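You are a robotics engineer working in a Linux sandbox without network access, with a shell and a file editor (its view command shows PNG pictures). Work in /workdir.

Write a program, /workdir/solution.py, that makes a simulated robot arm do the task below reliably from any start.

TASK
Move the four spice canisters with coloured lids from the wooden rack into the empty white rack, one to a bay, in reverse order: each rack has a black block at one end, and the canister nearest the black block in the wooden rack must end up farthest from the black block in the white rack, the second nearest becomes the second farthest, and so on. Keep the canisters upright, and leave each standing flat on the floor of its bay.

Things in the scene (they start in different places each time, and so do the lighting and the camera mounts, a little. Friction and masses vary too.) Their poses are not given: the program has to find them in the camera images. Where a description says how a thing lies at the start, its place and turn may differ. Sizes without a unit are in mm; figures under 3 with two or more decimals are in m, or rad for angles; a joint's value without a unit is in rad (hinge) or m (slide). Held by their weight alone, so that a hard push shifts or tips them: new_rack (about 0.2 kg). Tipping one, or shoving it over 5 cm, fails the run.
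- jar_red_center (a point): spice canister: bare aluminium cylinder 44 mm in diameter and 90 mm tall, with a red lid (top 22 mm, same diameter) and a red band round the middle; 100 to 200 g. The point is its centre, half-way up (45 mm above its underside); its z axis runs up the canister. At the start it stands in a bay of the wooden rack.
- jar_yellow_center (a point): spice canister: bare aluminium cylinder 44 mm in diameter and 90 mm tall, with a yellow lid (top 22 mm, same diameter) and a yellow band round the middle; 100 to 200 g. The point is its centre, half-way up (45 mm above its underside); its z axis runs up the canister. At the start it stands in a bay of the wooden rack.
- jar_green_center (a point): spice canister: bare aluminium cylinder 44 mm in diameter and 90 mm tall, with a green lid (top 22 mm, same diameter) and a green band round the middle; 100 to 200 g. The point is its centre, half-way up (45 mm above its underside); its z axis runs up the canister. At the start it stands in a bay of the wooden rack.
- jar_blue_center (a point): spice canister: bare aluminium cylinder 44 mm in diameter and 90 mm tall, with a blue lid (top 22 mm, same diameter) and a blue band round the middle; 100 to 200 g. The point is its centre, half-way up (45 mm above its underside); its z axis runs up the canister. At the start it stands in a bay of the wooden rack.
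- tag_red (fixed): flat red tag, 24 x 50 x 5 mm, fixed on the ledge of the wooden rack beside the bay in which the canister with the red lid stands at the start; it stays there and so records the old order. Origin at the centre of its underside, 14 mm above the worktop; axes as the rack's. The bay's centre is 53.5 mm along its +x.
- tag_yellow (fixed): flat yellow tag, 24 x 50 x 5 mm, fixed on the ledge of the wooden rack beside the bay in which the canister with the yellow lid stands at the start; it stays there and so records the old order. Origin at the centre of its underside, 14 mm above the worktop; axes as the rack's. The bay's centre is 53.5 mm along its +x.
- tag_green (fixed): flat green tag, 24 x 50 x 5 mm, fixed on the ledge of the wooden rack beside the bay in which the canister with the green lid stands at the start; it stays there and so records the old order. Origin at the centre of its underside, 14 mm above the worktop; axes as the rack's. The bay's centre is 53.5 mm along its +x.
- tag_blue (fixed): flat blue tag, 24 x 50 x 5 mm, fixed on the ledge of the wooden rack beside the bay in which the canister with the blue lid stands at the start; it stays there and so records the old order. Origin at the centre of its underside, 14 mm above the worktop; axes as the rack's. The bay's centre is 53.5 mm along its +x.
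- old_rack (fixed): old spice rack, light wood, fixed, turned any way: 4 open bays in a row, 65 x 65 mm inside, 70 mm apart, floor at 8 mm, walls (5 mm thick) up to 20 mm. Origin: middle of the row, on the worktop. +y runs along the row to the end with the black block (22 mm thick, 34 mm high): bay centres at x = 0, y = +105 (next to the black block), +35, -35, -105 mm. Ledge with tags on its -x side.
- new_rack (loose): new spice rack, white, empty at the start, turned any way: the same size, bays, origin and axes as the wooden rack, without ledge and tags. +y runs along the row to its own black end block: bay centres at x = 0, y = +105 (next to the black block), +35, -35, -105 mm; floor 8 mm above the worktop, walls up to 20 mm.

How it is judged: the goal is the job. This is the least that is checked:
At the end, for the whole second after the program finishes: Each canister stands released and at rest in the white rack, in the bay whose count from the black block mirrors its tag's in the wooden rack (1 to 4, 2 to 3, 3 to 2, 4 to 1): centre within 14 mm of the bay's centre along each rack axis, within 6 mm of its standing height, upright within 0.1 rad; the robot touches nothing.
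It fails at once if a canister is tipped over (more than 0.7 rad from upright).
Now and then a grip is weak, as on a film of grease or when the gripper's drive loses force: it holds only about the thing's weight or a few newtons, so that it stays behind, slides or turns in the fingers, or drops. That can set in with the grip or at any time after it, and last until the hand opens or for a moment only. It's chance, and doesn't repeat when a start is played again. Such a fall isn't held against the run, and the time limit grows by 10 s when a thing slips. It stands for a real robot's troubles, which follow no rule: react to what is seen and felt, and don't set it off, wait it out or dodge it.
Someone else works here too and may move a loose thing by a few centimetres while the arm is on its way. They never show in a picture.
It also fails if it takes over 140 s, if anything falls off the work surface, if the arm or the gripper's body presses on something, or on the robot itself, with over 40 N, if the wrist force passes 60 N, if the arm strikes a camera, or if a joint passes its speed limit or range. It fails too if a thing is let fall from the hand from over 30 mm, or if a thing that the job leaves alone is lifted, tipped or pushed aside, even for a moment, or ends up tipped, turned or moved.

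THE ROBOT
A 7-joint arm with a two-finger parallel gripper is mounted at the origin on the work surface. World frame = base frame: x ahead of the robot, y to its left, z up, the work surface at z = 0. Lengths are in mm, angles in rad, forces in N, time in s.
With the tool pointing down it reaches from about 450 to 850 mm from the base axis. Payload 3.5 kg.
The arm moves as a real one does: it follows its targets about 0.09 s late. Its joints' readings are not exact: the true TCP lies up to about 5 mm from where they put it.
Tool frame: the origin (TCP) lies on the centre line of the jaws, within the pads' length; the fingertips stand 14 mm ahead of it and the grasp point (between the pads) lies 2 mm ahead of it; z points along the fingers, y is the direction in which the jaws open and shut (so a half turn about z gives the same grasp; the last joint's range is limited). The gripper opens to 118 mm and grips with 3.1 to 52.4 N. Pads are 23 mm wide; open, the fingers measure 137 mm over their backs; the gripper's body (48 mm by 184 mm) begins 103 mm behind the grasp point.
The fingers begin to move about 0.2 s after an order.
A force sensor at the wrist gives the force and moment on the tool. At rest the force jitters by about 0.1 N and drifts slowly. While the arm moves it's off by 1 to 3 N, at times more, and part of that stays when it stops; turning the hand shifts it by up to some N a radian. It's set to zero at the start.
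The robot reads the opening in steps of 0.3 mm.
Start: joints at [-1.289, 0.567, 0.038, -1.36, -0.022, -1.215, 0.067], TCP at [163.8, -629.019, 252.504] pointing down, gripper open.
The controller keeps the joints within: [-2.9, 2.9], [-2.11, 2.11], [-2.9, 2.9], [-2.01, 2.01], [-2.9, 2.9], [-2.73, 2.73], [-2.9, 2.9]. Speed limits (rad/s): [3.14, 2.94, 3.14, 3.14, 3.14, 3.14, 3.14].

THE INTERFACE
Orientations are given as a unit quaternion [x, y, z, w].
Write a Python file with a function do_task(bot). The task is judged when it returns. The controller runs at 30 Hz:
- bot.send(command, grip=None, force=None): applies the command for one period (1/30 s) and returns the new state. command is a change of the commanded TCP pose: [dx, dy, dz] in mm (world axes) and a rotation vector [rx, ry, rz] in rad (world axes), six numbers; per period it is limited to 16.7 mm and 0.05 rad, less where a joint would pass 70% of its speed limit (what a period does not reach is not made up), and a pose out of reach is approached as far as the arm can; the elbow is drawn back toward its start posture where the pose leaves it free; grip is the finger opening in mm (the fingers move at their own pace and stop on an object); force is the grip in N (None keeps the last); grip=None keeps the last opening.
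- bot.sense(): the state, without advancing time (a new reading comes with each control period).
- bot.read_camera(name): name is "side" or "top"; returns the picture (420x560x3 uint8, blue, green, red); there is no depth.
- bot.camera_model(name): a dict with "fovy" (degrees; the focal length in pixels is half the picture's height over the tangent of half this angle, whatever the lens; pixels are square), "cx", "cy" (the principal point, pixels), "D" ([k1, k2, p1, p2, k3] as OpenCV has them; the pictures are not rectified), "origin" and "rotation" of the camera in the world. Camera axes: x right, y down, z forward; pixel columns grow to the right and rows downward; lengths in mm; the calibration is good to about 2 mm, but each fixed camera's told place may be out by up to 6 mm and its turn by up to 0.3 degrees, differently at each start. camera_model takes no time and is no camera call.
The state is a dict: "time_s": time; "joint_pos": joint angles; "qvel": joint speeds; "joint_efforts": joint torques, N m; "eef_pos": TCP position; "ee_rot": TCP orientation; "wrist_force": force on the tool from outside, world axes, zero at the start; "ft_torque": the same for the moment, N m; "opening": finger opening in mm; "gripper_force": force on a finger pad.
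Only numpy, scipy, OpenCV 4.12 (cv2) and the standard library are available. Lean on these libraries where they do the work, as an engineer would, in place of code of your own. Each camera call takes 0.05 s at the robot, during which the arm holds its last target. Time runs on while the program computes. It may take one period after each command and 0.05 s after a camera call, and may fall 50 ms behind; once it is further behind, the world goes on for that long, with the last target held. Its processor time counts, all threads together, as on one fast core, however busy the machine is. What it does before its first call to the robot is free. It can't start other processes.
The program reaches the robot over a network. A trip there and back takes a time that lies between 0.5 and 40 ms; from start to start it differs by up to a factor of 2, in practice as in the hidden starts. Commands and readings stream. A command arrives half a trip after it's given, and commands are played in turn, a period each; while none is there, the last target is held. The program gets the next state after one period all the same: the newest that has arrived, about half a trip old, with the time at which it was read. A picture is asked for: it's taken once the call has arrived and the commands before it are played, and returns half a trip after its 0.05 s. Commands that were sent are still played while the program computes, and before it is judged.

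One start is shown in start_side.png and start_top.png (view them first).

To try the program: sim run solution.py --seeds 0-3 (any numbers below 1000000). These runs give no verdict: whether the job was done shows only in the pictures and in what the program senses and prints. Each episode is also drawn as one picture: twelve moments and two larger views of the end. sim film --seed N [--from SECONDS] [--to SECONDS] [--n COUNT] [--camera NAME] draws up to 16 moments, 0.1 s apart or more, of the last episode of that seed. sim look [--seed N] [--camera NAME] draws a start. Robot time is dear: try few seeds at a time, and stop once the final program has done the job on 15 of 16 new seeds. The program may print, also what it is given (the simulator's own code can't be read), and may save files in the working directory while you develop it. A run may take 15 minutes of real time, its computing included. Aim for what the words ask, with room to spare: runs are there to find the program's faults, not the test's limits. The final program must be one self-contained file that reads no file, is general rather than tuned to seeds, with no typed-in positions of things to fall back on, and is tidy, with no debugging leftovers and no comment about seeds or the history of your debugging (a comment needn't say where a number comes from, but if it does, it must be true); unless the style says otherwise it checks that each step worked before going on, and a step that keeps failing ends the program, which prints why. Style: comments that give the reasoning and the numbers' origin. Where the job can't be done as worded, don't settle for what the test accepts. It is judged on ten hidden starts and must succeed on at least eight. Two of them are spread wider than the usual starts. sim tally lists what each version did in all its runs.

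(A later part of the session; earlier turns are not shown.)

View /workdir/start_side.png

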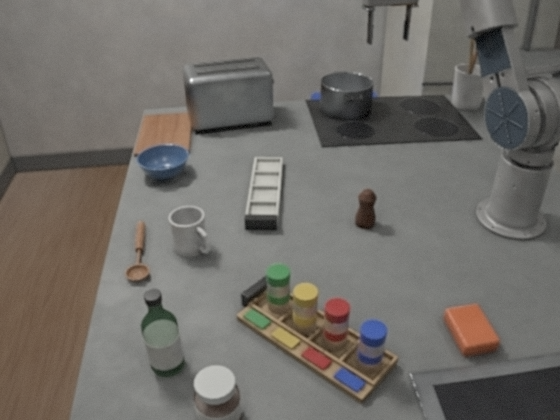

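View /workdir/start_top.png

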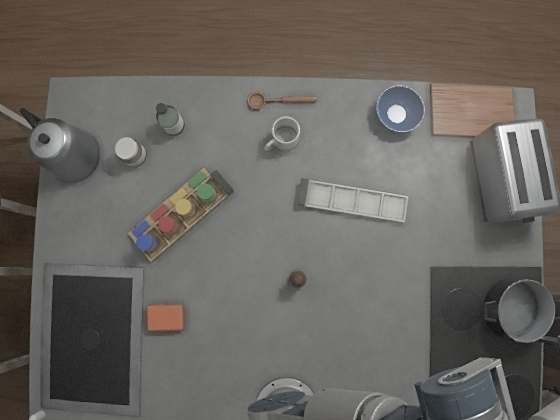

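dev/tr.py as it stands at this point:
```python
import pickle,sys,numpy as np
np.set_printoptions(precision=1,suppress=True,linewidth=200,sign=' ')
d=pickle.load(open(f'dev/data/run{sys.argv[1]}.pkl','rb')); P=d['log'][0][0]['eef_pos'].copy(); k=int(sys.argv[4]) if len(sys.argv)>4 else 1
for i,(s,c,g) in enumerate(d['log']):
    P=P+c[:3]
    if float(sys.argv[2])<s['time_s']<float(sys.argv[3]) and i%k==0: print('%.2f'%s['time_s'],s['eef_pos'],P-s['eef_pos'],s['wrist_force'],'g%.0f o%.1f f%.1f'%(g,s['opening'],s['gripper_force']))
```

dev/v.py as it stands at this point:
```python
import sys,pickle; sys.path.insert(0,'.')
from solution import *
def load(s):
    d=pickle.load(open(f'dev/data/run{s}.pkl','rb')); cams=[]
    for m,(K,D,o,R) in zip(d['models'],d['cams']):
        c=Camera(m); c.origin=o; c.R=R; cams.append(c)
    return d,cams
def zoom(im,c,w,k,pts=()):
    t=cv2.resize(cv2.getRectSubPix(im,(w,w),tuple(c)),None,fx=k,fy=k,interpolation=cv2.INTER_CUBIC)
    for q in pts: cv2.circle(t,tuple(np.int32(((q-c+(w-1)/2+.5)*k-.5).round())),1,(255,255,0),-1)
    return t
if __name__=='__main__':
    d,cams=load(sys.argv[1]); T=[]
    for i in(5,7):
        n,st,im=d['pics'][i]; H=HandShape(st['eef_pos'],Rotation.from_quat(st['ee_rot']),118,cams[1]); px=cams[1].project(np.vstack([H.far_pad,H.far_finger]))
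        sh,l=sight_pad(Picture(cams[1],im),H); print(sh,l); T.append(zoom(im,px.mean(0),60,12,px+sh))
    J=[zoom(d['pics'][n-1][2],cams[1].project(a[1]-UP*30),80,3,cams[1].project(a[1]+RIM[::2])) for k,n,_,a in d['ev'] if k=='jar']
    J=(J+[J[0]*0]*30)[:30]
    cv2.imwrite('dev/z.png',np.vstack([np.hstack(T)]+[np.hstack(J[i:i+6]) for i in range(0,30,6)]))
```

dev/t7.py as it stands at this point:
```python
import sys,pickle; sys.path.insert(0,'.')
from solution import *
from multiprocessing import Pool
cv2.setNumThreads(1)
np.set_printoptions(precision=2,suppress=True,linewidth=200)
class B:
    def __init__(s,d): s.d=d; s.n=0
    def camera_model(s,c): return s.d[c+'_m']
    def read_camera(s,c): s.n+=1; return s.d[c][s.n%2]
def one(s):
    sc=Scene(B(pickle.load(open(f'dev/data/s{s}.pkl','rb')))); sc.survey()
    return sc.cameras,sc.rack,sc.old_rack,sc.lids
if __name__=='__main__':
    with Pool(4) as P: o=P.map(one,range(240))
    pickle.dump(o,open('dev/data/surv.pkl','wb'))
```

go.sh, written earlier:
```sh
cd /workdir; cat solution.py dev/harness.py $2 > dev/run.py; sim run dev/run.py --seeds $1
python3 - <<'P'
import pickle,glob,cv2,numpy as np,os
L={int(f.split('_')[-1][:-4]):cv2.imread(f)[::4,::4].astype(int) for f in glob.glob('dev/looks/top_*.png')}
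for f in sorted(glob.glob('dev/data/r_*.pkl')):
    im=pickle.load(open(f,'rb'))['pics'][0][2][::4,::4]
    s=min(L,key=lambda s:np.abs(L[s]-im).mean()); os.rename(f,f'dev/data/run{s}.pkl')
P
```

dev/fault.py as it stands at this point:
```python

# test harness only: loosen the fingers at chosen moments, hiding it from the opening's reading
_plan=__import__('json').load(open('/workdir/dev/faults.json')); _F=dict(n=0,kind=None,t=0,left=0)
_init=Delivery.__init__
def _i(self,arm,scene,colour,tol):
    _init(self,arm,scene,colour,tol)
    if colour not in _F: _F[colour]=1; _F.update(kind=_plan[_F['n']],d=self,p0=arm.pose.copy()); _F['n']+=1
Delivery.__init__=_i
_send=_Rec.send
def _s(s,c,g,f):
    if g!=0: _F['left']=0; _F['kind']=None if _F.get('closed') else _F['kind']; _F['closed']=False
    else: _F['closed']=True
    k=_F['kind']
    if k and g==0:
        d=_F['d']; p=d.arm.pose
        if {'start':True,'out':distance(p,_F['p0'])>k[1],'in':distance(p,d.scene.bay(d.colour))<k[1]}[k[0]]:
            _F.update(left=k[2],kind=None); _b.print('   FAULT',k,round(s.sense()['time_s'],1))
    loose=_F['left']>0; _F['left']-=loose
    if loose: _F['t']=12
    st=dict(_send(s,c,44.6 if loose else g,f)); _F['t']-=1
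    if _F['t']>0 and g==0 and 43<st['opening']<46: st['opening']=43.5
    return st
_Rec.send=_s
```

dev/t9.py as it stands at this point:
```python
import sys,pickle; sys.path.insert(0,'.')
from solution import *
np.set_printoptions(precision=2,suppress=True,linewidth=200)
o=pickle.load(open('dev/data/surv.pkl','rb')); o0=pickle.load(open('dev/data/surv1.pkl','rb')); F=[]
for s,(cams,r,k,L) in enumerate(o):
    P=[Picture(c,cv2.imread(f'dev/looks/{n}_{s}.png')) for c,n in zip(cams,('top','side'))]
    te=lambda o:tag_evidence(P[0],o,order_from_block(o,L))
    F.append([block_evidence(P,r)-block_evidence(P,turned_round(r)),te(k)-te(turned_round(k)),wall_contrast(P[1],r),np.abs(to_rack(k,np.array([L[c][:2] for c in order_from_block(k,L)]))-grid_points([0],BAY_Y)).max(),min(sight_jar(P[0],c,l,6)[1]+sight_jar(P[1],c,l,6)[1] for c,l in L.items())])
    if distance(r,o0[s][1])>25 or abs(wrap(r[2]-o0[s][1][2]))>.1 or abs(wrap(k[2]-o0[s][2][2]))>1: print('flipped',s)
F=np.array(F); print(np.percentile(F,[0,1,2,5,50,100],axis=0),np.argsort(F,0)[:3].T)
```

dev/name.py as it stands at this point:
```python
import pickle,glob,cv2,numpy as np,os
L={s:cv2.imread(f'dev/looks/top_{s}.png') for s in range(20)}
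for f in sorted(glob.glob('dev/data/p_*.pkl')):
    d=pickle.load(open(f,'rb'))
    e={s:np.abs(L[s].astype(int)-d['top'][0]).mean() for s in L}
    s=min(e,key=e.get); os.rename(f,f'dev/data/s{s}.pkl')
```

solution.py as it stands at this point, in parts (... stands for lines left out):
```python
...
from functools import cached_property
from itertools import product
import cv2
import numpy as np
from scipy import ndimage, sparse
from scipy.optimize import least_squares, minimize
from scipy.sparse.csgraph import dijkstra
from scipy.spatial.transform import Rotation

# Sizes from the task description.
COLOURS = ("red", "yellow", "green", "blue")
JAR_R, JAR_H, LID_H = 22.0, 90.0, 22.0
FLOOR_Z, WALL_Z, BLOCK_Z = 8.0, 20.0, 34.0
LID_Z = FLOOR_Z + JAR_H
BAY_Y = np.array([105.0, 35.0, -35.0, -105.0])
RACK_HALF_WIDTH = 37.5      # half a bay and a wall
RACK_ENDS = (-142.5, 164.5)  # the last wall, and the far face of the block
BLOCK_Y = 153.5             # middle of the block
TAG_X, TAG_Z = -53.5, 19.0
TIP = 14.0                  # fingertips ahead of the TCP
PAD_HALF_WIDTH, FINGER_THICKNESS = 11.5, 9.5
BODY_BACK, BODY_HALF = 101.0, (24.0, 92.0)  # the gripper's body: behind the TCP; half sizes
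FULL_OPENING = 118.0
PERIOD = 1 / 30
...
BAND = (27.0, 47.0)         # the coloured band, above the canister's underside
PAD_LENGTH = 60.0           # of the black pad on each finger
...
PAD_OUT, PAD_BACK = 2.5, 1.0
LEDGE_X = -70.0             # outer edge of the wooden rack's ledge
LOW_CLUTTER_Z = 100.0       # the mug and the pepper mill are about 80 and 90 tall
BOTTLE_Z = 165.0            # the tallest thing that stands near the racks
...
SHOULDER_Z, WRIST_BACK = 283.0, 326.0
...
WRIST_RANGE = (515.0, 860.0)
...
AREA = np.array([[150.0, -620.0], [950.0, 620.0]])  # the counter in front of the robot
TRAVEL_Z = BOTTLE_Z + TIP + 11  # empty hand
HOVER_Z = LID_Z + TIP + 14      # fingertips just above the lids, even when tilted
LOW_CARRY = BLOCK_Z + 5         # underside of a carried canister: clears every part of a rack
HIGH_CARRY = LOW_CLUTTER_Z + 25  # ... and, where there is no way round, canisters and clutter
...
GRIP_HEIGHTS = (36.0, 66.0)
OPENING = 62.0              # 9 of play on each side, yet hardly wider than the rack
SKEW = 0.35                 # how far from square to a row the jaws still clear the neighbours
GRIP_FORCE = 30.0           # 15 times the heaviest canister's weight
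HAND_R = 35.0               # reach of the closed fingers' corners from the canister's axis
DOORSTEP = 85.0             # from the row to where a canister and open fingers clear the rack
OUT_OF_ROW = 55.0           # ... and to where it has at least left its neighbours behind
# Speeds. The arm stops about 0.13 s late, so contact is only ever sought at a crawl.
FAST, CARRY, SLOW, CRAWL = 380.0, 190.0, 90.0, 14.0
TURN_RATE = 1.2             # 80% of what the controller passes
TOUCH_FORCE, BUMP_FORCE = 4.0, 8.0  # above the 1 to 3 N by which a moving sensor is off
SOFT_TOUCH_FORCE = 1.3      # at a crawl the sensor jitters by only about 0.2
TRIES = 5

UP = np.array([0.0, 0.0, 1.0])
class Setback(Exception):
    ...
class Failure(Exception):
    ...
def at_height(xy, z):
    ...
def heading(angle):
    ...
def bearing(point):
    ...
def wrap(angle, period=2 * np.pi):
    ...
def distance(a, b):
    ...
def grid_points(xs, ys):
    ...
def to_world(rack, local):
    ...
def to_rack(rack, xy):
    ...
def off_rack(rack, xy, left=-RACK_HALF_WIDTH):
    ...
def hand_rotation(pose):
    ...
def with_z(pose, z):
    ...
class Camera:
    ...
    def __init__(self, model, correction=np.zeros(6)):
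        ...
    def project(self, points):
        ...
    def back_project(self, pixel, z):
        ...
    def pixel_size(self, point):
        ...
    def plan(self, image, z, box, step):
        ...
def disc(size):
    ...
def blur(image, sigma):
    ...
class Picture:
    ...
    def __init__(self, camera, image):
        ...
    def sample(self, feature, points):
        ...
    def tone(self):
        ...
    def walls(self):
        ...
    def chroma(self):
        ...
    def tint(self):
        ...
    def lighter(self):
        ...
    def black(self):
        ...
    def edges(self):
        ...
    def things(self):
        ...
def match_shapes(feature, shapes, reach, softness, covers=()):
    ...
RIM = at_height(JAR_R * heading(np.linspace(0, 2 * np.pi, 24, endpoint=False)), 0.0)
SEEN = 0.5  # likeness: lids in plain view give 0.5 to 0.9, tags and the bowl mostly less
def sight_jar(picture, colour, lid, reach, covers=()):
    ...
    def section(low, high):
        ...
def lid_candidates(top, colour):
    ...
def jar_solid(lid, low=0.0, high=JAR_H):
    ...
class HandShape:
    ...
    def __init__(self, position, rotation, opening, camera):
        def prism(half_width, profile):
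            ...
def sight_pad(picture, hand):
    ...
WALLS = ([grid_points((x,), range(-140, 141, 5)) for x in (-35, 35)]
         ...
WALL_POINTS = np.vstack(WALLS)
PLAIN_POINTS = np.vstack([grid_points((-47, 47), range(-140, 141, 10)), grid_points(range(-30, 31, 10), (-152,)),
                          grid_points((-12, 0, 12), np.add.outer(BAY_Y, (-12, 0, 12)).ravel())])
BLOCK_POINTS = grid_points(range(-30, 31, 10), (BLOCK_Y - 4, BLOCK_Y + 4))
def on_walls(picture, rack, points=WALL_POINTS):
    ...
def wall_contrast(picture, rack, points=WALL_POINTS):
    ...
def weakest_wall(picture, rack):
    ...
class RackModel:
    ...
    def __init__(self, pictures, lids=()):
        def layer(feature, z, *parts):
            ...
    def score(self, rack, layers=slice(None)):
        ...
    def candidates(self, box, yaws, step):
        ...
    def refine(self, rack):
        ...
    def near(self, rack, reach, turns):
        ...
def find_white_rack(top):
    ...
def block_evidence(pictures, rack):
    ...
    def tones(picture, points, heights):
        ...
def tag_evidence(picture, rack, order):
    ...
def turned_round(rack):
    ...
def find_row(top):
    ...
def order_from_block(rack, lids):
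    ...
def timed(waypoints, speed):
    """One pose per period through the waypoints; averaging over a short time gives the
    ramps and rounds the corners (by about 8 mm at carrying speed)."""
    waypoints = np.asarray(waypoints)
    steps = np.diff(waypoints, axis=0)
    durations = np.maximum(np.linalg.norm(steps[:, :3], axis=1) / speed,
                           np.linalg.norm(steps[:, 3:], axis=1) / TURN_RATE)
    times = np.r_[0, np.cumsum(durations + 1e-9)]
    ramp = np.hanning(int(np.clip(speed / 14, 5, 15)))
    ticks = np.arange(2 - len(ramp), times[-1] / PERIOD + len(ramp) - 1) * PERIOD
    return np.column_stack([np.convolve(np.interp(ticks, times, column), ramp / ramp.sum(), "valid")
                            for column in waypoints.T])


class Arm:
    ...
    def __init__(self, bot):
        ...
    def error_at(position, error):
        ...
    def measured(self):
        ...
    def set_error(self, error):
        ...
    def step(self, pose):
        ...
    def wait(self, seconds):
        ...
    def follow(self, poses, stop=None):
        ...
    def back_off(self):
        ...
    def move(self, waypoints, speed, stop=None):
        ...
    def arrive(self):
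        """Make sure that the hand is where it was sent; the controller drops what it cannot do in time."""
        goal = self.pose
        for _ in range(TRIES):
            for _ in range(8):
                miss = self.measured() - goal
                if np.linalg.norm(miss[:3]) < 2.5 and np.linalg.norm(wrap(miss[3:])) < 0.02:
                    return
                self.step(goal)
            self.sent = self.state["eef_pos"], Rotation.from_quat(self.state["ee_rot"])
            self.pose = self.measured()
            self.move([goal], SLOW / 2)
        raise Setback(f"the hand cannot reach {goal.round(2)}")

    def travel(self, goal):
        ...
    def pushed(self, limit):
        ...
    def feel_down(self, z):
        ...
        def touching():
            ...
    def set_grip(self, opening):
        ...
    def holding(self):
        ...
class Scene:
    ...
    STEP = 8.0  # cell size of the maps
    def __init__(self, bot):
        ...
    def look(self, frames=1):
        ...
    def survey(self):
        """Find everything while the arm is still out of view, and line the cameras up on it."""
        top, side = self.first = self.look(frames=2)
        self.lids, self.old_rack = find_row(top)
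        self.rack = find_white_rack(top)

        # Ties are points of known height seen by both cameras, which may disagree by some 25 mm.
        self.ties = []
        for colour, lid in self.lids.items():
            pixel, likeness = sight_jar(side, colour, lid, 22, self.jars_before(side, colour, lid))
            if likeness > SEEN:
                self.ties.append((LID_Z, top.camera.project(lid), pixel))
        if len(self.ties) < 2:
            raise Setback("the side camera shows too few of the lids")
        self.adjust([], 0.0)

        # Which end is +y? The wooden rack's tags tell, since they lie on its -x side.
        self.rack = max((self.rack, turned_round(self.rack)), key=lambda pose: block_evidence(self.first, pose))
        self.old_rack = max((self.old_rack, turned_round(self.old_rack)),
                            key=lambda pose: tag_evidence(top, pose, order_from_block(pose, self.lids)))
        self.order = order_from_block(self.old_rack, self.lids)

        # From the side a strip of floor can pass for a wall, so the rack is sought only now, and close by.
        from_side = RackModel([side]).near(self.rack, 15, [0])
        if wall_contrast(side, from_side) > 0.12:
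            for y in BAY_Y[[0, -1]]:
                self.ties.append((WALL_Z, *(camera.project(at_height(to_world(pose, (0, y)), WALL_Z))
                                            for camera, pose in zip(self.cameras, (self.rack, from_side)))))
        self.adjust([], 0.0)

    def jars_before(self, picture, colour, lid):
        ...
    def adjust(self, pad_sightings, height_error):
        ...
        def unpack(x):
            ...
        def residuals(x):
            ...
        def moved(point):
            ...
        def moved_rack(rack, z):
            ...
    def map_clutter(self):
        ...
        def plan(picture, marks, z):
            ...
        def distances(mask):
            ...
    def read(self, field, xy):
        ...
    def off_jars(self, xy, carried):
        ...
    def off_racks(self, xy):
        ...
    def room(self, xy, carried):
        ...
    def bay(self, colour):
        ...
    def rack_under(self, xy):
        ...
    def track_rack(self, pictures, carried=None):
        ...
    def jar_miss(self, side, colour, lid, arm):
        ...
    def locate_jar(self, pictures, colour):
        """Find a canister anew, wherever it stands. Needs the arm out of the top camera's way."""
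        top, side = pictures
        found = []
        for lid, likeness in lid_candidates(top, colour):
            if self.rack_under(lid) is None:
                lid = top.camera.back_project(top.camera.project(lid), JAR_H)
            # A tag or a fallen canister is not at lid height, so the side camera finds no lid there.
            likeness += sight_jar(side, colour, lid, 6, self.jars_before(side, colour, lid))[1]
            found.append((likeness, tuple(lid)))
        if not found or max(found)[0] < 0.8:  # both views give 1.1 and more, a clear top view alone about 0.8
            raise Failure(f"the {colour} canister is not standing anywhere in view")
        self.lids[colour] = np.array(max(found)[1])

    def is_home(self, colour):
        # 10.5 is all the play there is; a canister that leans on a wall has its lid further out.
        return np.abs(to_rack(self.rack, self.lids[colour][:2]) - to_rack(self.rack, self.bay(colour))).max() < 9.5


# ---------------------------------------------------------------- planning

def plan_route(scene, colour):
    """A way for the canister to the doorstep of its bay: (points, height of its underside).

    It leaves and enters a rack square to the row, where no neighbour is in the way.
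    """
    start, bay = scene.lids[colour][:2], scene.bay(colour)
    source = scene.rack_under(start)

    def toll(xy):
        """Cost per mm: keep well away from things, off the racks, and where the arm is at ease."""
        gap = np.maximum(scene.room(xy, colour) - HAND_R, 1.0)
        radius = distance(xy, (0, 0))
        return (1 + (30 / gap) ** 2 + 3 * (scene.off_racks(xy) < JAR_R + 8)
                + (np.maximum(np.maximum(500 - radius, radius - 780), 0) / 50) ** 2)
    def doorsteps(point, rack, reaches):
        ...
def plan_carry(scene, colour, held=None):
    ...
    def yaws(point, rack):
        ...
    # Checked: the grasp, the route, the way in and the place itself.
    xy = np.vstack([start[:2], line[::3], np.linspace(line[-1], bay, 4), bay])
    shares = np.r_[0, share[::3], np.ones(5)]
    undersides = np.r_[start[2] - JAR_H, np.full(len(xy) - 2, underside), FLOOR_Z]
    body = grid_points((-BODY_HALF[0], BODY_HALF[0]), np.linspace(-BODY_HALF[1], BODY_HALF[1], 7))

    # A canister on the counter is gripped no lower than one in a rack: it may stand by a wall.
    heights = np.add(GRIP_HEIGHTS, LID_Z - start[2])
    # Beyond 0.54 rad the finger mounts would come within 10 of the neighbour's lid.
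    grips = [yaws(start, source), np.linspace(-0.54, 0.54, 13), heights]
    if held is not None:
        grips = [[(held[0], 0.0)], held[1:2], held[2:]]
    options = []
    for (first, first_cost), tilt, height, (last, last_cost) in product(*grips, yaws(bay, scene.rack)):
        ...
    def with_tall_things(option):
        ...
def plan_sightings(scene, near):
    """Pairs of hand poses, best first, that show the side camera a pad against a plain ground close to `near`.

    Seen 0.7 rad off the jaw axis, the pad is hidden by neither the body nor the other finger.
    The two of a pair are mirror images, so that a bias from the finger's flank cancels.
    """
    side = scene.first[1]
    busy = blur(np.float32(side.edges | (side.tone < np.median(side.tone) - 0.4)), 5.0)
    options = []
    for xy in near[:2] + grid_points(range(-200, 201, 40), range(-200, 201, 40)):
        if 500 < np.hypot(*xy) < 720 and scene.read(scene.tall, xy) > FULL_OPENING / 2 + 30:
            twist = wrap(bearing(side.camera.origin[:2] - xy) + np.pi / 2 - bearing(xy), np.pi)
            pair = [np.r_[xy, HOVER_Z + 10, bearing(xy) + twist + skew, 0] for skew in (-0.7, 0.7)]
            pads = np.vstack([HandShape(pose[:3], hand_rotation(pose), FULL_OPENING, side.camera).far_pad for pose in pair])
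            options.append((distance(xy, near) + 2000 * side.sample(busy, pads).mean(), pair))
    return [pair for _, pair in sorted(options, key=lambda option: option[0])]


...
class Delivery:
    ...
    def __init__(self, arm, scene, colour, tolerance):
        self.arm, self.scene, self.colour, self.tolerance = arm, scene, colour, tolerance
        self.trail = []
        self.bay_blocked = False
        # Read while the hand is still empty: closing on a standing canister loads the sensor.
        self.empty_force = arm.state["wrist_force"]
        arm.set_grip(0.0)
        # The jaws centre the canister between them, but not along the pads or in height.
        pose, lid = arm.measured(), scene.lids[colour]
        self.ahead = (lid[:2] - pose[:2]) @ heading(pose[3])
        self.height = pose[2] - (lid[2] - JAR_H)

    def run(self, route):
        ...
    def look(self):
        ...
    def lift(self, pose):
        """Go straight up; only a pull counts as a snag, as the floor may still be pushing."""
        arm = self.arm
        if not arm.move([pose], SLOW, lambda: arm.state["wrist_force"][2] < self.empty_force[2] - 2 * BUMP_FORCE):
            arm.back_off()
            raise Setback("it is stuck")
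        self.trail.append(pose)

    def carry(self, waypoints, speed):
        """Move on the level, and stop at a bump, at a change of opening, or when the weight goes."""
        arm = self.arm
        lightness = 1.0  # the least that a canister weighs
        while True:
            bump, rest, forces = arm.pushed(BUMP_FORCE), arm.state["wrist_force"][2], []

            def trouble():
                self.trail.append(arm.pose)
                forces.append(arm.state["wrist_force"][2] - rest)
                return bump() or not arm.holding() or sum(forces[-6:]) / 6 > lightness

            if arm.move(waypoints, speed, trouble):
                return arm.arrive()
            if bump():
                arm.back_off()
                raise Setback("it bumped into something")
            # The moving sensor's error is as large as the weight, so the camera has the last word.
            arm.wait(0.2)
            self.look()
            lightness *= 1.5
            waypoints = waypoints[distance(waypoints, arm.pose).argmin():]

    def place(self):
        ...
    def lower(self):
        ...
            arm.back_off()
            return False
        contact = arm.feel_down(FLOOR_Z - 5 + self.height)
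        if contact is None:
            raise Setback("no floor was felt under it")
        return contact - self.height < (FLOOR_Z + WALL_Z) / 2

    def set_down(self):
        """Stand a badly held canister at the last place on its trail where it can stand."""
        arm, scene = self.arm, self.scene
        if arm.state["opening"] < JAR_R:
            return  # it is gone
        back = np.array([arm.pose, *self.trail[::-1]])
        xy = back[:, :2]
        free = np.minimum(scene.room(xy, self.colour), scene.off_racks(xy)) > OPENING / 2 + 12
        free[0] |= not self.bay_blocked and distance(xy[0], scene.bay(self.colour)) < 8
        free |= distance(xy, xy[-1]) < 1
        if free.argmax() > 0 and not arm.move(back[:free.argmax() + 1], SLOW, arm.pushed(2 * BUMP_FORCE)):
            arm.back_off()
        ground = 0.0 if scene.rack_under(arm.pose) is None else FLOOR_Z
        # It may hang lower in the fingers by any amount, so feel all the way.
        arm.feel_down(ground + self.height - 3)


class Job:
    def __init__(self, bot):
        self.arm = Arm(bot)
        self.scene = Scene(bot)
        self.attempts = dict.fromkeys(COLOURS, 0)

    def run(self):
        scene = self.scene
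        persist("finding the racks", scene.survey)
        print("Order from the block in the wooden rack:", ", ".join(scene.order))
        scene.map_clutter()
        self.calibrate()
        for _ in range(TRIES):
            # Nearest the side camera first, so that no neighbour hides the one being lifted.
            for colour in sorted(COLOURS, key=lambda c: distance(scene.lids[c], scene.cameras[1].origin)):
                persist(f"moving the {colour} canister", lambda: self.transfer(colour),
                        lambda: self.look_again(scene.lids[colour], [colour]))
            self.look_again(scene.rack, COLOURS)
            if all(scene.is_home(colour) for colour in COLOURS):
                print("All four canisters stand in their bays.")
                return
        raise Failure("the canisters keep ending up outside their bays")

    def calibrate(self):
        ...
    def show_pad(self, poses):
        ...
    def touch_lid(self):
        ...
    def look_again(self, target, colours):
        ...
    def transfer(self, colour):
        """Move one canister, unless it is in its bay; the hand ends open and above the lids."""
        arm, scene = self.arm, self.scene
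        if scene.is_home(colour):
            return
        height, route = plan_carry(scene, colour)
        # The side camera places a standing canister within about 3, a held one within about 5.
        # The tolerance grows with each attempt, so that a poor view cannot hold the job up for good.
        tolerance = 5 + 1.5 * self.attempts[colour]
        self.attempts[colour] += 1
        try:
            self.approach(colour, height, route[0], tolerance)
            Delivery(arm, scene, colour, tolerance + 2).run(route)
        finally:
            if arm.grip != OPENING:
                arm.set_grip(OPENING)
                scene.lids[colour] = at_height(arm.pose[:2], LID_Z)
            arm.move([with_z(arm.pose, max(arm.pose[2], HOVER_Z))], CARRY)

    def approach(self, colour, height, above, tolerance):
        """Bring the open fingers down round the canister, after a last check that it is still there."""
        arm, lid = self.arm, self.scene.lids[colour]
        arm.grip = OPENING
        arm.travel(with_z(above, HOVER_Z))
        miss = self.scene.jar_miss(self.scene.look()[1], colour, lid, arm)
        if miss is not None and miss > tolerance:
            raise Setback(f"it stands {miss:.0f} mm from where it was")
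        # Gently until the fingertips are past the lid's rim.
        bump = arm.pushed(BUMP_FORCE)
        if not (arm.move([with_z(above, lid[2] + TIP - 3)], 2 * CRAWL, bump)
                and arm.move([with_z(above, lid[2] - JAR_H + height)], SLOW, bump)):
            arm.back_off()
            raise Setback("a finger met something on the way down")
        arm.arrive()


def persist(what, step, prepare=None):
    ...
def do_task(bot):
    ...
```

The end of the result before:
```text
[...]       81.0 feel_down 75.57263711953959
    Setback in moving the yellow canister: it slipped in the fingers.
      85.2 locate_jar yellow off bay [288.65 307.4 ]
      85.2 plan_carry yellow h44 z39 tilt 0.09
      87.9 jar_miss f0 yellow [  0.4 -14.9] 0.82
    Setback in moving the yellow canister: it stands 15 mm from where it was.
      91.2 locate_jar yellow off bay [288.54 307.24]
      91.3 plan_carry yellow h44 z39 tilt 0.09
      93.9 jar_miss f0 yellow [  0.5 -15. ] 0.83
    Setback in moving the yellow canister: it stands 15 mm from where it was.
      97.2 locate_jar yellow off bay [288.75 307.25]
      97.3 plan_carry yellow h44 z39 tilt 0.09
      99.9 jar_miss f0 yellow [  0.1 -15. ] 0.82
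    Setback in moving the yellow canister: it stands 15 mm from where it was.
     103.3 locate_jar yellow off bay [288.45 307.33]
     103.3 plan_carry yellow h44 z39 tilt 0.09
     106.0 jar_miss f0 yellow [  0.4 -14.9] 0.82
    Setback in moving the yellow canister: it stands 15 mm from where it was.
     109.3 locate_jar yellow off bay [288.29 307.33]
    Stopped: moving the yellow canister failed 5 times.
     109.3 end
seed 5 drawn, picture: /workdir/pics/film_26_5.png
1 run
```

```bash
cd /workdir; sim film --seed 5 --from 78.6 --to 83 --n 12 --camera side; sim film --seed 5 --from 49.8 --to 55.5 --n 12 --camera side; python3 dev/tr.py 5 78.8 81.8 2; python3 dev/tr.py 5 49.8 51.2 2
```

```text
picture: /workdir/pics/part_0_5.png
picture: /workdir/pics/part_1_5.png
78.83 [ 441.2 -263.4   77.8] [-0.7  1.5 -1.7] [ 0.1 -0.2 -1.5] g0 o43.5 f30.0
78.89 [ 441.1 -263.1   77.9] [-1.7  5.4 -1.8] [-0.2 -0.6 -1.5] g0 o43.5 f30.0
78.96 [ 441.7 -261.5   78. ] [-4.3 12.  -1.9] [ 1.1 -2.1 -0.9] g45 o43.5 f30.0
79.03 [ 440.  -255.6   76.8] [-5.2 17.3 -0.7] [ 0.5 -0.9 -2.1] g45 o43.5 f30.0
79.09 [ 436.8 -245.4   75.6] [-4.1 19.4  0.4] [ 0.9 -0.7 -1.1] g45 o43.5 f30.0
79.16 [ 434.  -233.2   75.8] [-1.4 19.4  0.3] [ 0.8 -0.2  0.6] g45 o44.3 f0.0
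79.22 [ 433.  -220.8   76.5] [ 2.  18.9 -0.4] [-0.5  0.5  1. ] g45 o44.6 f0.1
79.29 [ 434.3 -208.5   77. ] [ 5.4 18.3 -0.9] [-0.4 -0.  -0.4] g45 o44.6 f0.4
79.36 [ 438.  -196.7   77.2] [ 4.3 12.1 -1.1] [ 0.7  0.3 -0.2] g45 o44.6 f0.3
79.42 [ 441.4 -186.7   77.3] [ 1.   2.1 -1.2] [-0.1  1.3  0. ] g45 o44.6 f0.3
79.49 [ 442.5 -183.2   77.3] [-0.2 -1.4 -1.2] [ 0.   0.3 -0.5] g45 o44.6 f0.3
79.80 [ 442.2 -183.5   77.4] [ 0.1 -1.1 -1.3] [-0.   0.   0.6] g45 o44.6 f0.2
79.87 [ 442.6 -183.6   77.2] [-1.1 -2.7 -1.2] [-0.1 -0.1  0.7] g45 o44.6 f0.1
79.93 [ 442.3 -184.3   77.1] [-3.1 -7.1 -1. ] [ 0.1  1.2  1. ] g45 o44.6 f0.3
80.00 [ 440.9 -187.5   77.1] [-4.1 -9.4 -1. ] [ 0.4  1.   0.8] g45 o44.6 f0.3
80.07 [ 438.5 -193.4   77.2] [-3.6 -9.2 -1.1] [-0.2  0.7  0.5] g45 o44.6 f0.1
80.13 [ 435.7 -200.4   77.4] [-2.3 -8.  -1.3] [-0.4 -0.  -0.5] g45 o44.6 f0.1
80.20 [ 433.  -206.7   77.5] [-0.4 -7.6 -1.4] [-0.7  6.6  8.1] g45 o44.6 f6.7
80.27 [ 431.1 -208.9   77.2] [ 1.3 -3.8 -0.3] [-3.6 25.7 30.7] g45 o44.9 f14.0
80.33 [ 429.9 -209.5   77.1] [ 2.4  1.6  0.7] [-2.6 19.6 24.9] g45 o44.9 f12.8
80.40 [ 430.6 -208.2   77.2] [ 1.6  0.3  0.7] [-0.6  4.1  5. ] g45 o44.9 f5.3
80.47 [ 430.6 -207.9   77.3] [ 1.7  0.   0.5] [-1.3  4.9  0.3] g45 o44.9 f7.4
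80.53 [ 430.5 -208.    77.4] [ 1.8  0.1  0.3] [-1.1  5.6 -1. ] g45 o44.9 f8.0
80.60 [ 430.4 -208.1   77.4] [ 1.8  0.1 -0.5] [-1.3  5.8 -1.2] g45 o44.9 f8.3
80.67 [ 430.3 -208.1   77.4] [ 1.9  0.2 -1.5] [-1.2  6.4 -1.5] g45 o44.9 f8.7
80.73 [ 430.3 -208.2   77.4] [ 2.   0.3 -2.4] [-1.5  6.8 -0.4] g45 o44.9 f8.8
80.80 [ 430.2 -208.1   77.1] [ 1.1  0.2 -1. ] [-1.2  9.3 11.4] g45 o44.9 f7.8
80.87 [ 430. -208.   77.] [ 0.3 -0.   0.6] [-0.9  8.7  9.1] g45 o44.6 f6.5
80.93 [ 429.8 -208.2   77.2] [ 0.5  0.2  0.5] [-1.4  9.5  4.8] g45 o44.9 f8.1
81.00 [ 429.7 -208.2   77.2] [ 0.6  0.2  0.4] [-1.   9.   2.8] g45 o44.9 f8.4
81.07 [ 429.7 -208.2   77.3] [ 0.6  0.2  0.4] [-1.3  8.9  2.1] g62 o44.9 f8.5
81.13 [ 429.6 -208.2   77.3] [ 0.7  0.3  0.4] [-1.4  8.7  1.8] g62 o44.9 f8.8
81.20 [ 429.6 -208.2   77.3] [ 0.7  0.2  0.4] [-1.1  8.1  0.9] g62 o44.9 f8.3
81.27 [ 429.3 -209.    77.4] [ 1.   1.   0.2] [-0.4 -0.1 -0.4] g62 o49.8 f0.0
81.33 [ 428.8 -209.9   77.6] [ 1.5  1.9  0. ] [-0.3 -0.3  0.5] g62 o58.6 f0.0
81.40 [ 428.7 -210.    77.7] [ 1.6  2.  -0.1] [-0.5 -0.4  0.2] g62 o61.2 f0.0
81.47 [ 428.9 -209.5   77.7] [ 1.4  1.5 -0.1] [ 0.2 -0.3  0.4] g62 o61.8 f0.0
81.53 [ 429.2 -209.    77.7] [ 1.1  1.  -0.1] [-0.1 -0.3  0.2] g62 o62.1 f0.0
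81.60 [ 429.3 -208.6   77.8] [ 1.   0.6 -0.1] [-0.3 -0.3  0.3] g62 o62.1 f0.0
81.67 [ 429.8 -208.5   77.8] [ 0.5  0.5 -0. ] [-0.1 -0.2 -0.3] g62 o62.1 f0.0
81.73 [ 430.  -208.4   77.8] [ 0.3  0.4  1.2] [-0.1 -0.2  0.1] g62 o62.1 f0.0
49.83 [ 503.  -130.8   79.5] [11.2 15.9 -2.3] [-0.7 -0.2 -0.9] g0 o43.5 f30.0
49.90 [ 509.6 -120.    79.9] [10.2 16.3 -2.7] [-0.1 -0.1 -2.4] g0 o43.5 f30.0
49.97 [ 515.9 -109.    79.8] [ 7.8 17.1 -2.6] [ 1.  -0.1 -1.2] g0 o43.5 f30.0
50.03 [520.7 -97.6  79.5] [ 5.1 18.  -2.3] [ 0.3 -0.1 -1.3] g45 o43.5 f30.0
50.10 [523.6 -85.6  79.2] [ 2.9 18.6 -2. ] [-0.5  0.9 -0.4] g45 o43.5 f30.0
50.17 [525.  -73.2  79.1] [ 1.6 18.9 -1.9] [-0.8 -0.2 -1.1] g45 o43.5 f30.0
50.23 [525.5 -60.6  79.2] [ 1.1 19.  -2. ] [-0.2 -0.4 -1.5] g45 o43.8 f5.0
50.30 [525.7 -48.   79.4] [ 0.9 19.  -2.2] [-0.6  0.7 -0.7] g45 o44.3 f0.0
50.37 [525.9 -35.5  79.7] [ 0.6 19.2 -2.5] [-0.4 -0.3 -0.8] g45 o44.6 f0.8
50.43 [525.8 -22.8  79.7] [ 0.6 19.3 -2.5] [-0.1 -1.8  0.1] g45 o44.6 f0.4
50.50 [525.5 -10.1  79.7] [ 0.8 19.2 -2.5] [-1.1 -0.3 -1.3] g45 o44.6 f0.1
50.57 [ 525.3    2.6   79.6] [ 0.9 19.2 -2.4] [ 0.1 -0.3 -1.1] g45 o44.6 f0.1
50.63 [ 525.2   15.2   79.6] [ 0.9 19.3 -2.4] [-1.8 -0.1  0.9] g45 o44.6 f0.2
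50.70 [ 525.2   27.8   79.6] [ 1.  19.3 -2.4] [-1.4  0.6 -0.2] g45 o44.6 f0.1
50.77 [ 525.    40.5   79.6] [ 1.  13.  -2.4] [ 0.9 -0.7  0.3] g45 o44.6 f0.1
50.83 [ 525.    51.2   79.4] [ 1.1  2.3 -2.3] [ 0.8  1.5  0.8] g45 o44.6 f0.1
50.90 [ 524.8   55.1   79.2] [ 1.3 -1.6 -2. ] [-0.3  0.4  0.2] g45 o44.6 f0.1
51.18 [ 525.6   54.8   78.6] [ 0.4 -1.4 -1.4] [-0.2 -0.4  0. ] g45 o44.6 f0.0
```

View /workdir/pics/part_0_5.png

View /workdir/pics/film_26_5.png

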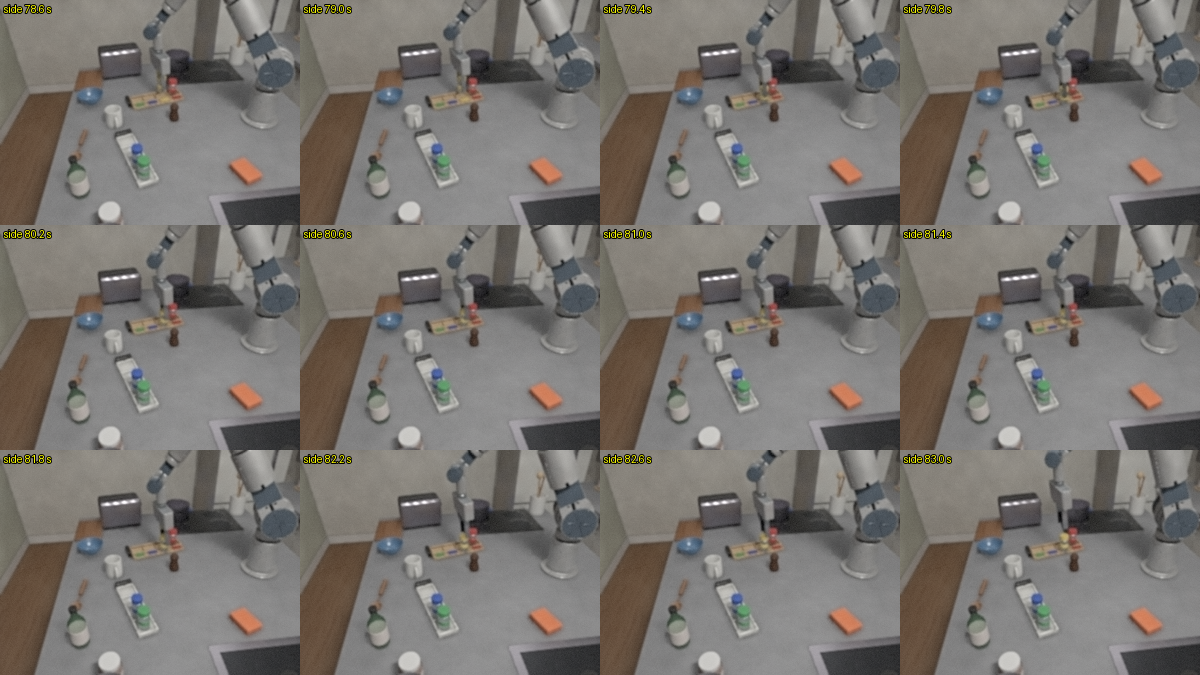

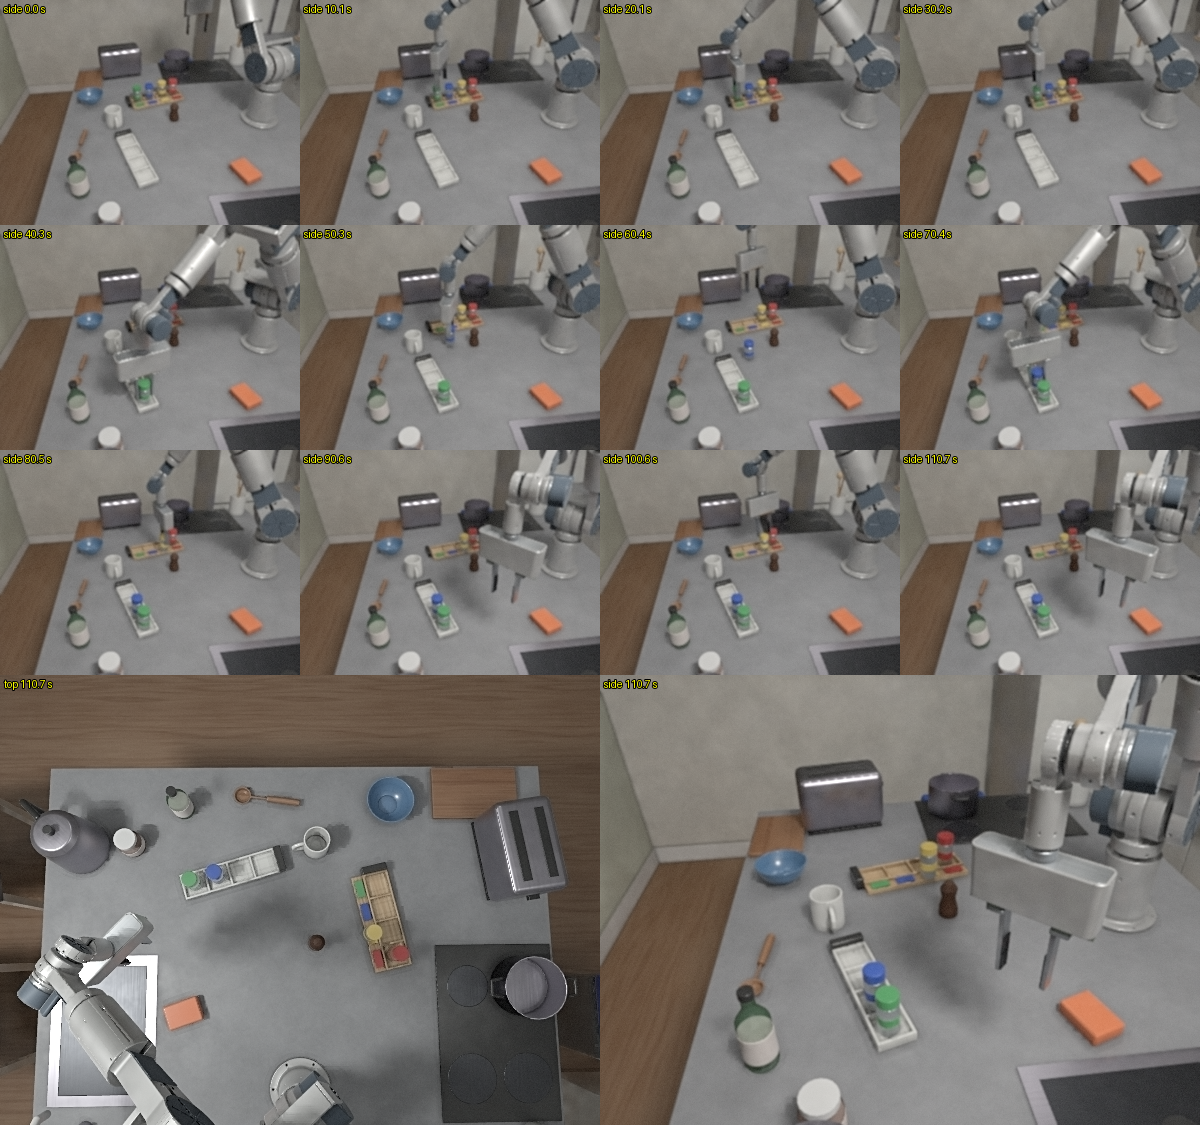

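```bash
cd /workdir; python3 - <<'E'
s=open('solution.py').read()
def rep(a,b):
    global s
    assert s.count(a)==1,a
    s=s.replace(a,b)
def between(a,b,new):
    global s
    i=s.index(a); j=s.index(b,i); s=s[:i]+new+s[j:]
between("            if self.rack_under(lid) is None:\n                lid = top","    def is_home",'''            # The top camera gives the line of sight and the side camera the height along it.
            # At a tag or a fallen canister it finds no lid anywhere near that height.
            pixel, from_side = sight_jar(side, colour, lid, 14, self.jars_before(side, colour, lid))
            line = np.array([top.camera.back_project(top.camera.project(lid), z) for z in STANDING_LID_Z])
            misses = distance(side.camera.project(line), pixel)
            if from_side > 0.4 and misses.min() < 3:
                found.append((likeness + from_side, tuple(line[misses.argmin()])))
            else:
                found.append((likeness, tuple(line[0 if self.rack_under(lid) is None else 1])))
        if not found or max(found)[0] < 0.6:  # more than a tag gives from above
            raise Failure(f"the {colour} canister is not standing anywhere in view")
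        self.lids[colour] = np.array(max(found)[1])

''')
rep("BAY_Y = np","STANDING_LID_Z = JAR_H + np.array([0, FLOOR_Z, WALL_Z])  # on the counter, in a bay, on walls or tags\nBAY_Y = np")
rep('''        # 10.5 is all the play there is; a canister that leans on a wall has its lid further out.
        return np.abs(to_rack(self.rack, self.lids[colour][:2]) - to_rack(self.rack, self.bay(colour))).max() < 9.5
''','''        # 10.5 is all the play there is; a canister that leans on a wall has its lid further out.
        return np.abs(to_rack(self.rack, self.lids[colour][:2]) - to_rack(self.rack, self.bay(colour))).max() < 9.5

    def over_bay(self, xy):
        """Whether a canister hanging here could be down in some bay, allowing for the fingers' give."""
        bays = grid_points((0,), BAY_Y)
        return any(np.abs(to_rack(rack, xy[:2]) - bays).max(axis=1).min() < 15 for rack in (self.rack, self.old_rack))

    def refuge(self, xy, carried):
        """The nearest bare counter that a canister can reach in a straight line while leaving the racks."""
        turns = heading(np.radians(range(0, 360, 15)))
        for reach in range(0, 161, 10):
            ways = np.linspace(np.tile(xy, (len(turns), 1)), xy + reach * turns, 8)
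            off, room = self.off_racks(ways), self.room(ways, carried)
            good = ((off[-1] > JAR_R + 12) & (np.diff(np.minimum(off, JAR_R + 12), axis=0) > -0.5).all(axis=0)
                    & (room.min(axis=0) > min(HAND_R + 8, room[0, 0] - 1)) & (room[-1] > OPENING / 2 + 14))
            if good.any():
                return ways[-1, np.where(good, off[-1], 0).argmax()]
        return xy
''')
rep("heights = np.add(GRIP_HEIGHTS, LID_Z - start[2])","heights = np.add(GRIP_HEIGHTS, max(LID_Z - start[2], 0))")
rep("arm.travel(with_z(above, HOVER_Z))","arm.travel(with_z(above, HOVER_Z + max(lid[2] - LID_Z, 0)))")
rep("arm.move([with_z(arm.pose, max(arm.pose[2], HOVER_Z))], CARRY)","arm.move([with_z(arm.pose, max(arm.pose[2], HOVER_Z))], CARRY)")
between("    def set_down","class Job",'''    def set_down(self):
        """Stand a badly held canister where it is, if that is a bay, or else on the nearest bare counter.

        It may hang low or rest on a wall, so it is only ever moved away from the racks, and slowly.
        """
        arm, scene = self.arm, self.scene
        if arm.state["opening"] < JAR_R:
            return  # it is gone
        if self.bay_blocked or not scene.over_bay(arm.pose):
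            spot = scene.refuge(arm.pose[:2], self.colour)
            if not arm.move([np.r_[spot, arm.pose[2:]]], GENTLE, arm.pushed(BUMP_FORCE)):
                arm.back_off()
        ground = 0.0 if scene.rack_under(arm.pose) is None else FLOOR_Z
        # Feel all the way down, but keep the fingertips above the walls.
        arm.feel_down(max(ground + self.height - 3, WALL_Z + TIP + 5))


''')
rep("        self.trail = []\n","")
rep("        self.trail.append(pose)\n","")
rep("                self.trail.append(arm.pose)\n","")
rep("FAST, CARRY, SLOW, CRAWL = 380.0, 190.0, 90.0, 14.0","FAST, CARRY, SLOW, GENTLE, CRAWL = 380.0, 190.0, 90.0, 35.0, 14.0")
rep("2 * CRAWL, bump","GENTLE, bump")
rep("self.move([goal], SLOW / 2)","self.move([goal], GENTLE)")
rep('''    """One pose per period through the waypoints; averaging over a short time gives the
    ramps and rounds the corners (by about 8 mm at carrying speed)."""''','''    """One pose per period through the waypoints, at one speed or at one for each leg.

    Averaging over a short time gives the ramps and rounds the corners (by about 8 mm at carrying speed).
    """''')
rep("np.clip(speed / 14, 5, 15)","np.clip(np.max(speed) / 14, 5, 15)")
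rep('''            if arm.move(waypoints, speed, trouble):''','''            # Slowly at first: if it has stayed behind in its bay after all, it meets the wall there.
            speeds = np.where(distance(waypoints, self.scene.lids[self.colour]) < 22, 1.5 * GENTLE, speed)
            if arm.move(waypoints, speeds, trouble):''')
open('solution.py','w').write(s)
E
python3 - <<'E'
import sys; sys.path.insert(0,'/workdir/dev'); import os; os.chdir('/workdir')
from v import *
np.set_printoptions(precision=1,suppress=True,linewidth=200)
d,cams=load(5); sc=Scene.__new__(Scene); sc.rack=[e for e in d['ev'] if e[0]=='rack'][-1][3][0]; sc.old_rack=pickle.load(open('dev/data/surv.pkl','rb'))[5][2]; sc.lids={}
P=[Picture(c,d['pics'][-2+i][2]) for i,c in enumerate(cams)]
for c in COLOURS: sc.locate_jar(P,c); print(c,sc.lids[c])
for s in (0,1,2,7,11,3,14):
    d,_=load(s); L=d['log']; W=[]
    for i in range(1,len(L)):
        if L[i][2]==0 and L[i-1][2]==62:
            nl=min(e[2] for e in d['ev'] if e[2]>i); W.append(L[i-1][0]['wrist_force'][2]-L[nl-1][0]['wrist_force'][2])
    print(s,np.array(W))
E
echo '[["out",5,999],["in",60,999],["out",120,3],["out",1,4]]' > dev/faults.json; bash dev/go.sh 6 dev/fault.py
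```

```text
red [ 377.1 -276.1   98. ]
yellow [ 434.5 -203.3  110. ]
green [588.8 303.3  98. ]
blue [608.5 236.4  98. ]
0 [2.  1.7 1.6 1.7]
1 [2.  1.5 1.2 1.3]
2 [1.8 1.6 1.8 2. ]
7 [1.5 1.4 1.6 1.9]
11 [1.3 2.2 1.  1.9]
3 [1.6 1.5 1.9 1.2]
14 [1.6 2.  1.8 1.9]
seed 6: ran (131.98 s, 3.94 s of it while the program computed)
  peaks (forces smoothed over 0.04 s; joint_speed as a share of its limit): {'wrist_N': 28.54, 'joint_speed': 0.53}
  printed:
    Order from the block in the wooden rack: red, yellow, blue, green
       9.8 adjust (array([-0.49, -1.51,  0.  ]), [[0.04, -0.1], [-0.23, -0.21], [0.14, -0.08], [0.0, 0.16]])
      12.1 feel_down 113.58136645248617
      12.5 adjust (array([-0.45, -1.62, -1.58]), [[0.06, -0.02], [-0.19, -0.13], [0.09, -0.07], [0.0, 0.18]])
      12.5 plan_carry red h36 z39 tilt 0.00
      14.1 jar_miss f0 red [1.1 0.3] 0.84
      17.3 jar_miss f30 red [ 1.1 -0.3] 0.81
       FAULT ['out', 5, 999] 17.6
      18.4 jar_miss f2 red [ 1.3 14.9] 0.84
      22.4 feel_down None
    Setback in moving the red canister: it slipped in the fingers.
      27.0 locate_jar red off bay [-416.19  401.41]
      27.0 plan_carry red h44 z39 tilt 0.00
      30.0 jar_miss f0 red [-0.1  0.3] 0.88
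      33.4 jar_miss f30 red [0.5 0.4] 0.81
      37.3 jar_miss f30 red [ 1.9 -0.4] 0.88
      38.8 jar_miss f30 red [1.6 0.4] 0.86
      41.1 feel_down 51.34215654905779
      42.7 plan_carry yellow h36 z39 tilt 0.00
      45.5 jar_miss f0 yellow [0.4 0.1] 0.79
      48.7 jar_miss f30 yellow [1.3 0.2] 0.80
      52.3 jar_miss f30 yellow [3.  1.5] 0.75
       FAULT ['in', 60, 999] 52.7
      53.5 jar_miss f2 yellow [ 2.1 17.4] 0.82
      58.0 feel_down None
    Setback in moving the yellow canister: it slipped in the fingers.
      62.4 locate_jar yellow off bay [-76.33  -0.66]
      62.5 plan_carry yellow h44 z39 tilt 0.00
      65.1 jar_miss f0 yellow [-1.   1.1] 0.80
      68.6 jar_miss f30 yellow [2.  2.7] 0.80
      69.3 jar_miss f30 yellow [2.1 2.3] 0.79
      70.8 jar_miss f30 yellow [1.3 1.7] 0.83
      73.0 feel_down 52.0288125301705
      74.6 plan_carry blue h36 z39 tilt 0.00
      77.2 jar_miss f0 blue [-0.8  0.3] 0.69
      80.4 jar_miss f30 blue [0.4 0.3] 0.74
       FAULT ['out', 120, 3] 81.5
      83.5 jar_miss f30 blue [ 2.4 34.1] 0.74
      84.3 feel_down 75.17141798575229
    Setback in moving the blue canister: it slipped in the fingers.
      88.6 locate_jar blue off bay [-83.67   1.49]
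      88.7 plan_carry blue h44 z39 tilt 0.00
      91.3 jar_miss f0 blue [0.  1.2] 0.83
      94.7 jar_miss f30 blue [1.8 1.5] 0.81
      95.6 jar_miss f30 blue [2.2 2. ] 0.82
      97.1 jar_miss f30 blue [0.6 0.6] 0.86
      99.4 feel_down 51.87386417217019
     100.9 plan_carry green h36 z39 tilt 0.36
     103.4 jar_miss f0 green [-0.2  0. ] 0.73
     106.6 jar_miss f30 green [-0.1 -1.5] 0.72
       FAULT ['out', 1, 4] 106.8
     108.1 feel_down 75.38559800579642
    Setback in moving the green canister: it bumped into something.
     112.1 locate_jar green off bay [-425.08  -28.41]
     112.1 plan_carry green h36 z39 tilt 0.36
     114.6 jar_miss f0 green [ 0.1 -0.2] 0.79
     117.8 jar_miss f30 green [ 0.3 -1.9] 0.73
     120.8 jar_miss f30 green [-2.3 -2.9] 0.63
     122.3 jar_miss f30 green [-2.2 -3.1] 0.65
     124.6 feel_down 45.07937533509298
     130.5 locate_jar red off bay [ 0.54 -2.08]
     130.5 locate_jar yellow off bay [1.53 0.42]
     130.5 locate_jar green off bay [ 1.02 -1.58]
     130.5 locate_jar blue off bay [ 1.01 -0.23]
    All four canisters stand in their bays.
     130.5 end
seed 6 drawn, picture: /workdir/pics/film_27_6.png
1 run
```

```bash
cd /workdir; python3 - <<'E'
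s=open('solution.py').read()
def rep(a,b):
    global s
    assert s.count(a)==1,a
    s=s.replace(a,b)
rep('''        if len(self.ties) < 2:
            raise Setback("the side camera shows too few of the lids")
''','')
rep("near(self.rack, 15, [0])","near(self.rack, 15 if self.ties else 27, [0])")
rep('''(self.rack, from_side)))))
''','''(self.rack, from_side)))))
        if len(self.ties) < 2:
            raise Setback("the side camera shows too little of the racks")
''')
rep('''    busy = blur(np.float32(side.edges | (side.tone < np.median(side.tone) - 0.4)), 5.0)
''','''    busy = np.float32(side.edges | (side.tone < np.median(side.tone) - 0.4))
    busy = blur(np.pad(busy[10:-10, 10:-10], 10, constant_values=1), 5.0)  # the picture's rim will not do either
''')
rep('''                print("All four canisters stand in their bays.")
''','''                worst = max(distance(scene.lids[colour], scene.bay(colour)) for colour in COLOURS)
                print(f"All four canisters stand in their bays, within {worst:.1f} mm of the centres.")
''')
open('solution.py','w').write(s)
E
cat > dev/ik.py <<'E'
import sys,pickle; sys.path.insert(0,'.'); sys.path.insert(0,'dev')
from solution import *
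from t7 import B
from multiprocessing import Pool
np.set_printoptions(precision=2,suppress=True,linewidth=200)
SG=np.array([1,1,1,-1,1,-1,1]); OFF=np.array([[0,0,283],[0,82.6,0],[0,0,514.4],[0,-69.2,0],[0,0,394.6],[0,-45.9,0],[0,0,325.8]])
LIM=np.array([2.9,2.11,2.9,2.01,2.9,2.73,2.9])
def fk(q):
    M=np.eye(3); p=np.zeros(3); A=[];O=[]
    for i in range(7):
        ax=np.array([0,0,1.] if i%2==0 else [0,1.,0])*SG[i]; A.append(M@ax); O.append(p.copy()); M=M@cv2.Rodrigues(ax*q[i])[0]; p=p+M@OFF[i]
    A=np.array(A); return p,M@np.diag([-1,-1,1]),np.vstack([np.cross(A,p-np.array(O)).T/300,A.T])
def ik(q,pose,n):
    R=hand_rotation(pose).as_matrix()
    for _ in range(n):
        p,M,J=fk(q); e=np.r_[(pose[:3]-p)/300,cv2.Rodrigues(R@M.T)[0].ravel()]; w=np.ones(7)
        for _ in range(2):
            Jw=J*w; Ji=Jw.T@np.linalg.inv(Jw@Jw.T+1e-4*np.eye(6)); dq=Ji@e+w*((np.eye(7)-Ji@Jw)@np.array([0,0,-.3*q[2],0,0,0,0]))
            w=np.float64(np.abs(q+dq)<LIM)
        q=np.clip(q+np.clip(dq,-.2,.2),-LIM,LIM)
    return q,np.linalg.norm(pose[:3]-fk(q)[0])
def one(s):
    sc=Scene(B(pickle.load(open(f'dev/data/s{s}.pkl','rb')))); sc.survey(); sc.map_clutter(); out=[]
    ps=[plan_sightings(sc,r) for r in(sc.rack,sc.old_rack)]
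    for c in sorted(COLOURS, key=lambda c: distance(sc.lids[c], sc.cameras[1].origin)):
        h,r=plan_carry(sc,c); b=sc.bay(c); e=np.r_[b,r[-1,2:]]
        P=timed([with_z(r[0],130),with_z(r[0],8+h),*r,e,with_z(e,8+h)],300)[::2]
        q,_=ik(np.array([bearing(P[0]),.6,0,-1.7,0,-.9,bearing(P[0])-P[0,3]]),P[0],20); Q=[];E=[]
        for p in P: q,er=ik(q,p,3); Q.append(q);E.append(er)
        Q=np.abs(Q); out.append([s,h,r[0,2]-h,r[0,4],Q[:,2].max(),Q[:,6].max(),Q[:,5].min(),max(E),len(timed(r,CARRY))/30,sc.off_racks(r[distance(r,r[0])>130][:-8,:2]).min(initial=99),min(map(len,ps)),max(distance(p[0][0],k) for p,k in zip(ps,(sc.rack,sc.old_rack)))])
        sc.lids[c]=at_height(b,LID_Z)
    return out
with Pool(4) as P: O=np.array(sum(P.map(one,range(240)),[]))
print('seed h z tilt j3 j7 j6min err T offrack nsight dsight'); print(np.percentile(O,[0,1,5,50,95,99,100],axis=0)); print('high',(O[:,2]>50).mean(),'shallow',(O[:,1]>50).mean(),'over racks',(O[:,9]<22).mean())
print(O[(O[:,7]>2)|(O[:,5]>2.8)|(O[:,4]>.6)|(O[:,8]>7)])
E
python3 dev/ik.py
```

```text
seed h z tilt j3 j7 j6min err T offrack nsight dsight
[[  0.    36.    39.    -0.54   0.01   0.1    0.21   0.     0.97   0.    38.     0.  ]
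 [  2.    36.    39.    -0.36   0.01   0.14   0.45   0.     1.43   0.42  41.     0.  ]
 [ 11.95  36.    39.    -0.09   0.01   0.38   0.56   0.     1.67  28.07  46.    40.  ]
 [119.5   36.    39.     0.     0.03   1.04   0.68   0.     2.8   46.14  56.   126.49]
 [227.05  36.    39.     0.36   0.07   2.28   0.88   0.01   4.23  60.25  64.   204.53]
 [237.    66.    39.     0.54   0.22   2.52   0.99   0.05   4.87  99.    66.   233.24]
 [239.    66.   125.     0.54   0.55   2.7    1.23   0.14   5.97  99.    68.   256.12]]
high 0.0020833333333333333 shallow 0.014583333333333334 over racks 0.022916666666666665
[]
```

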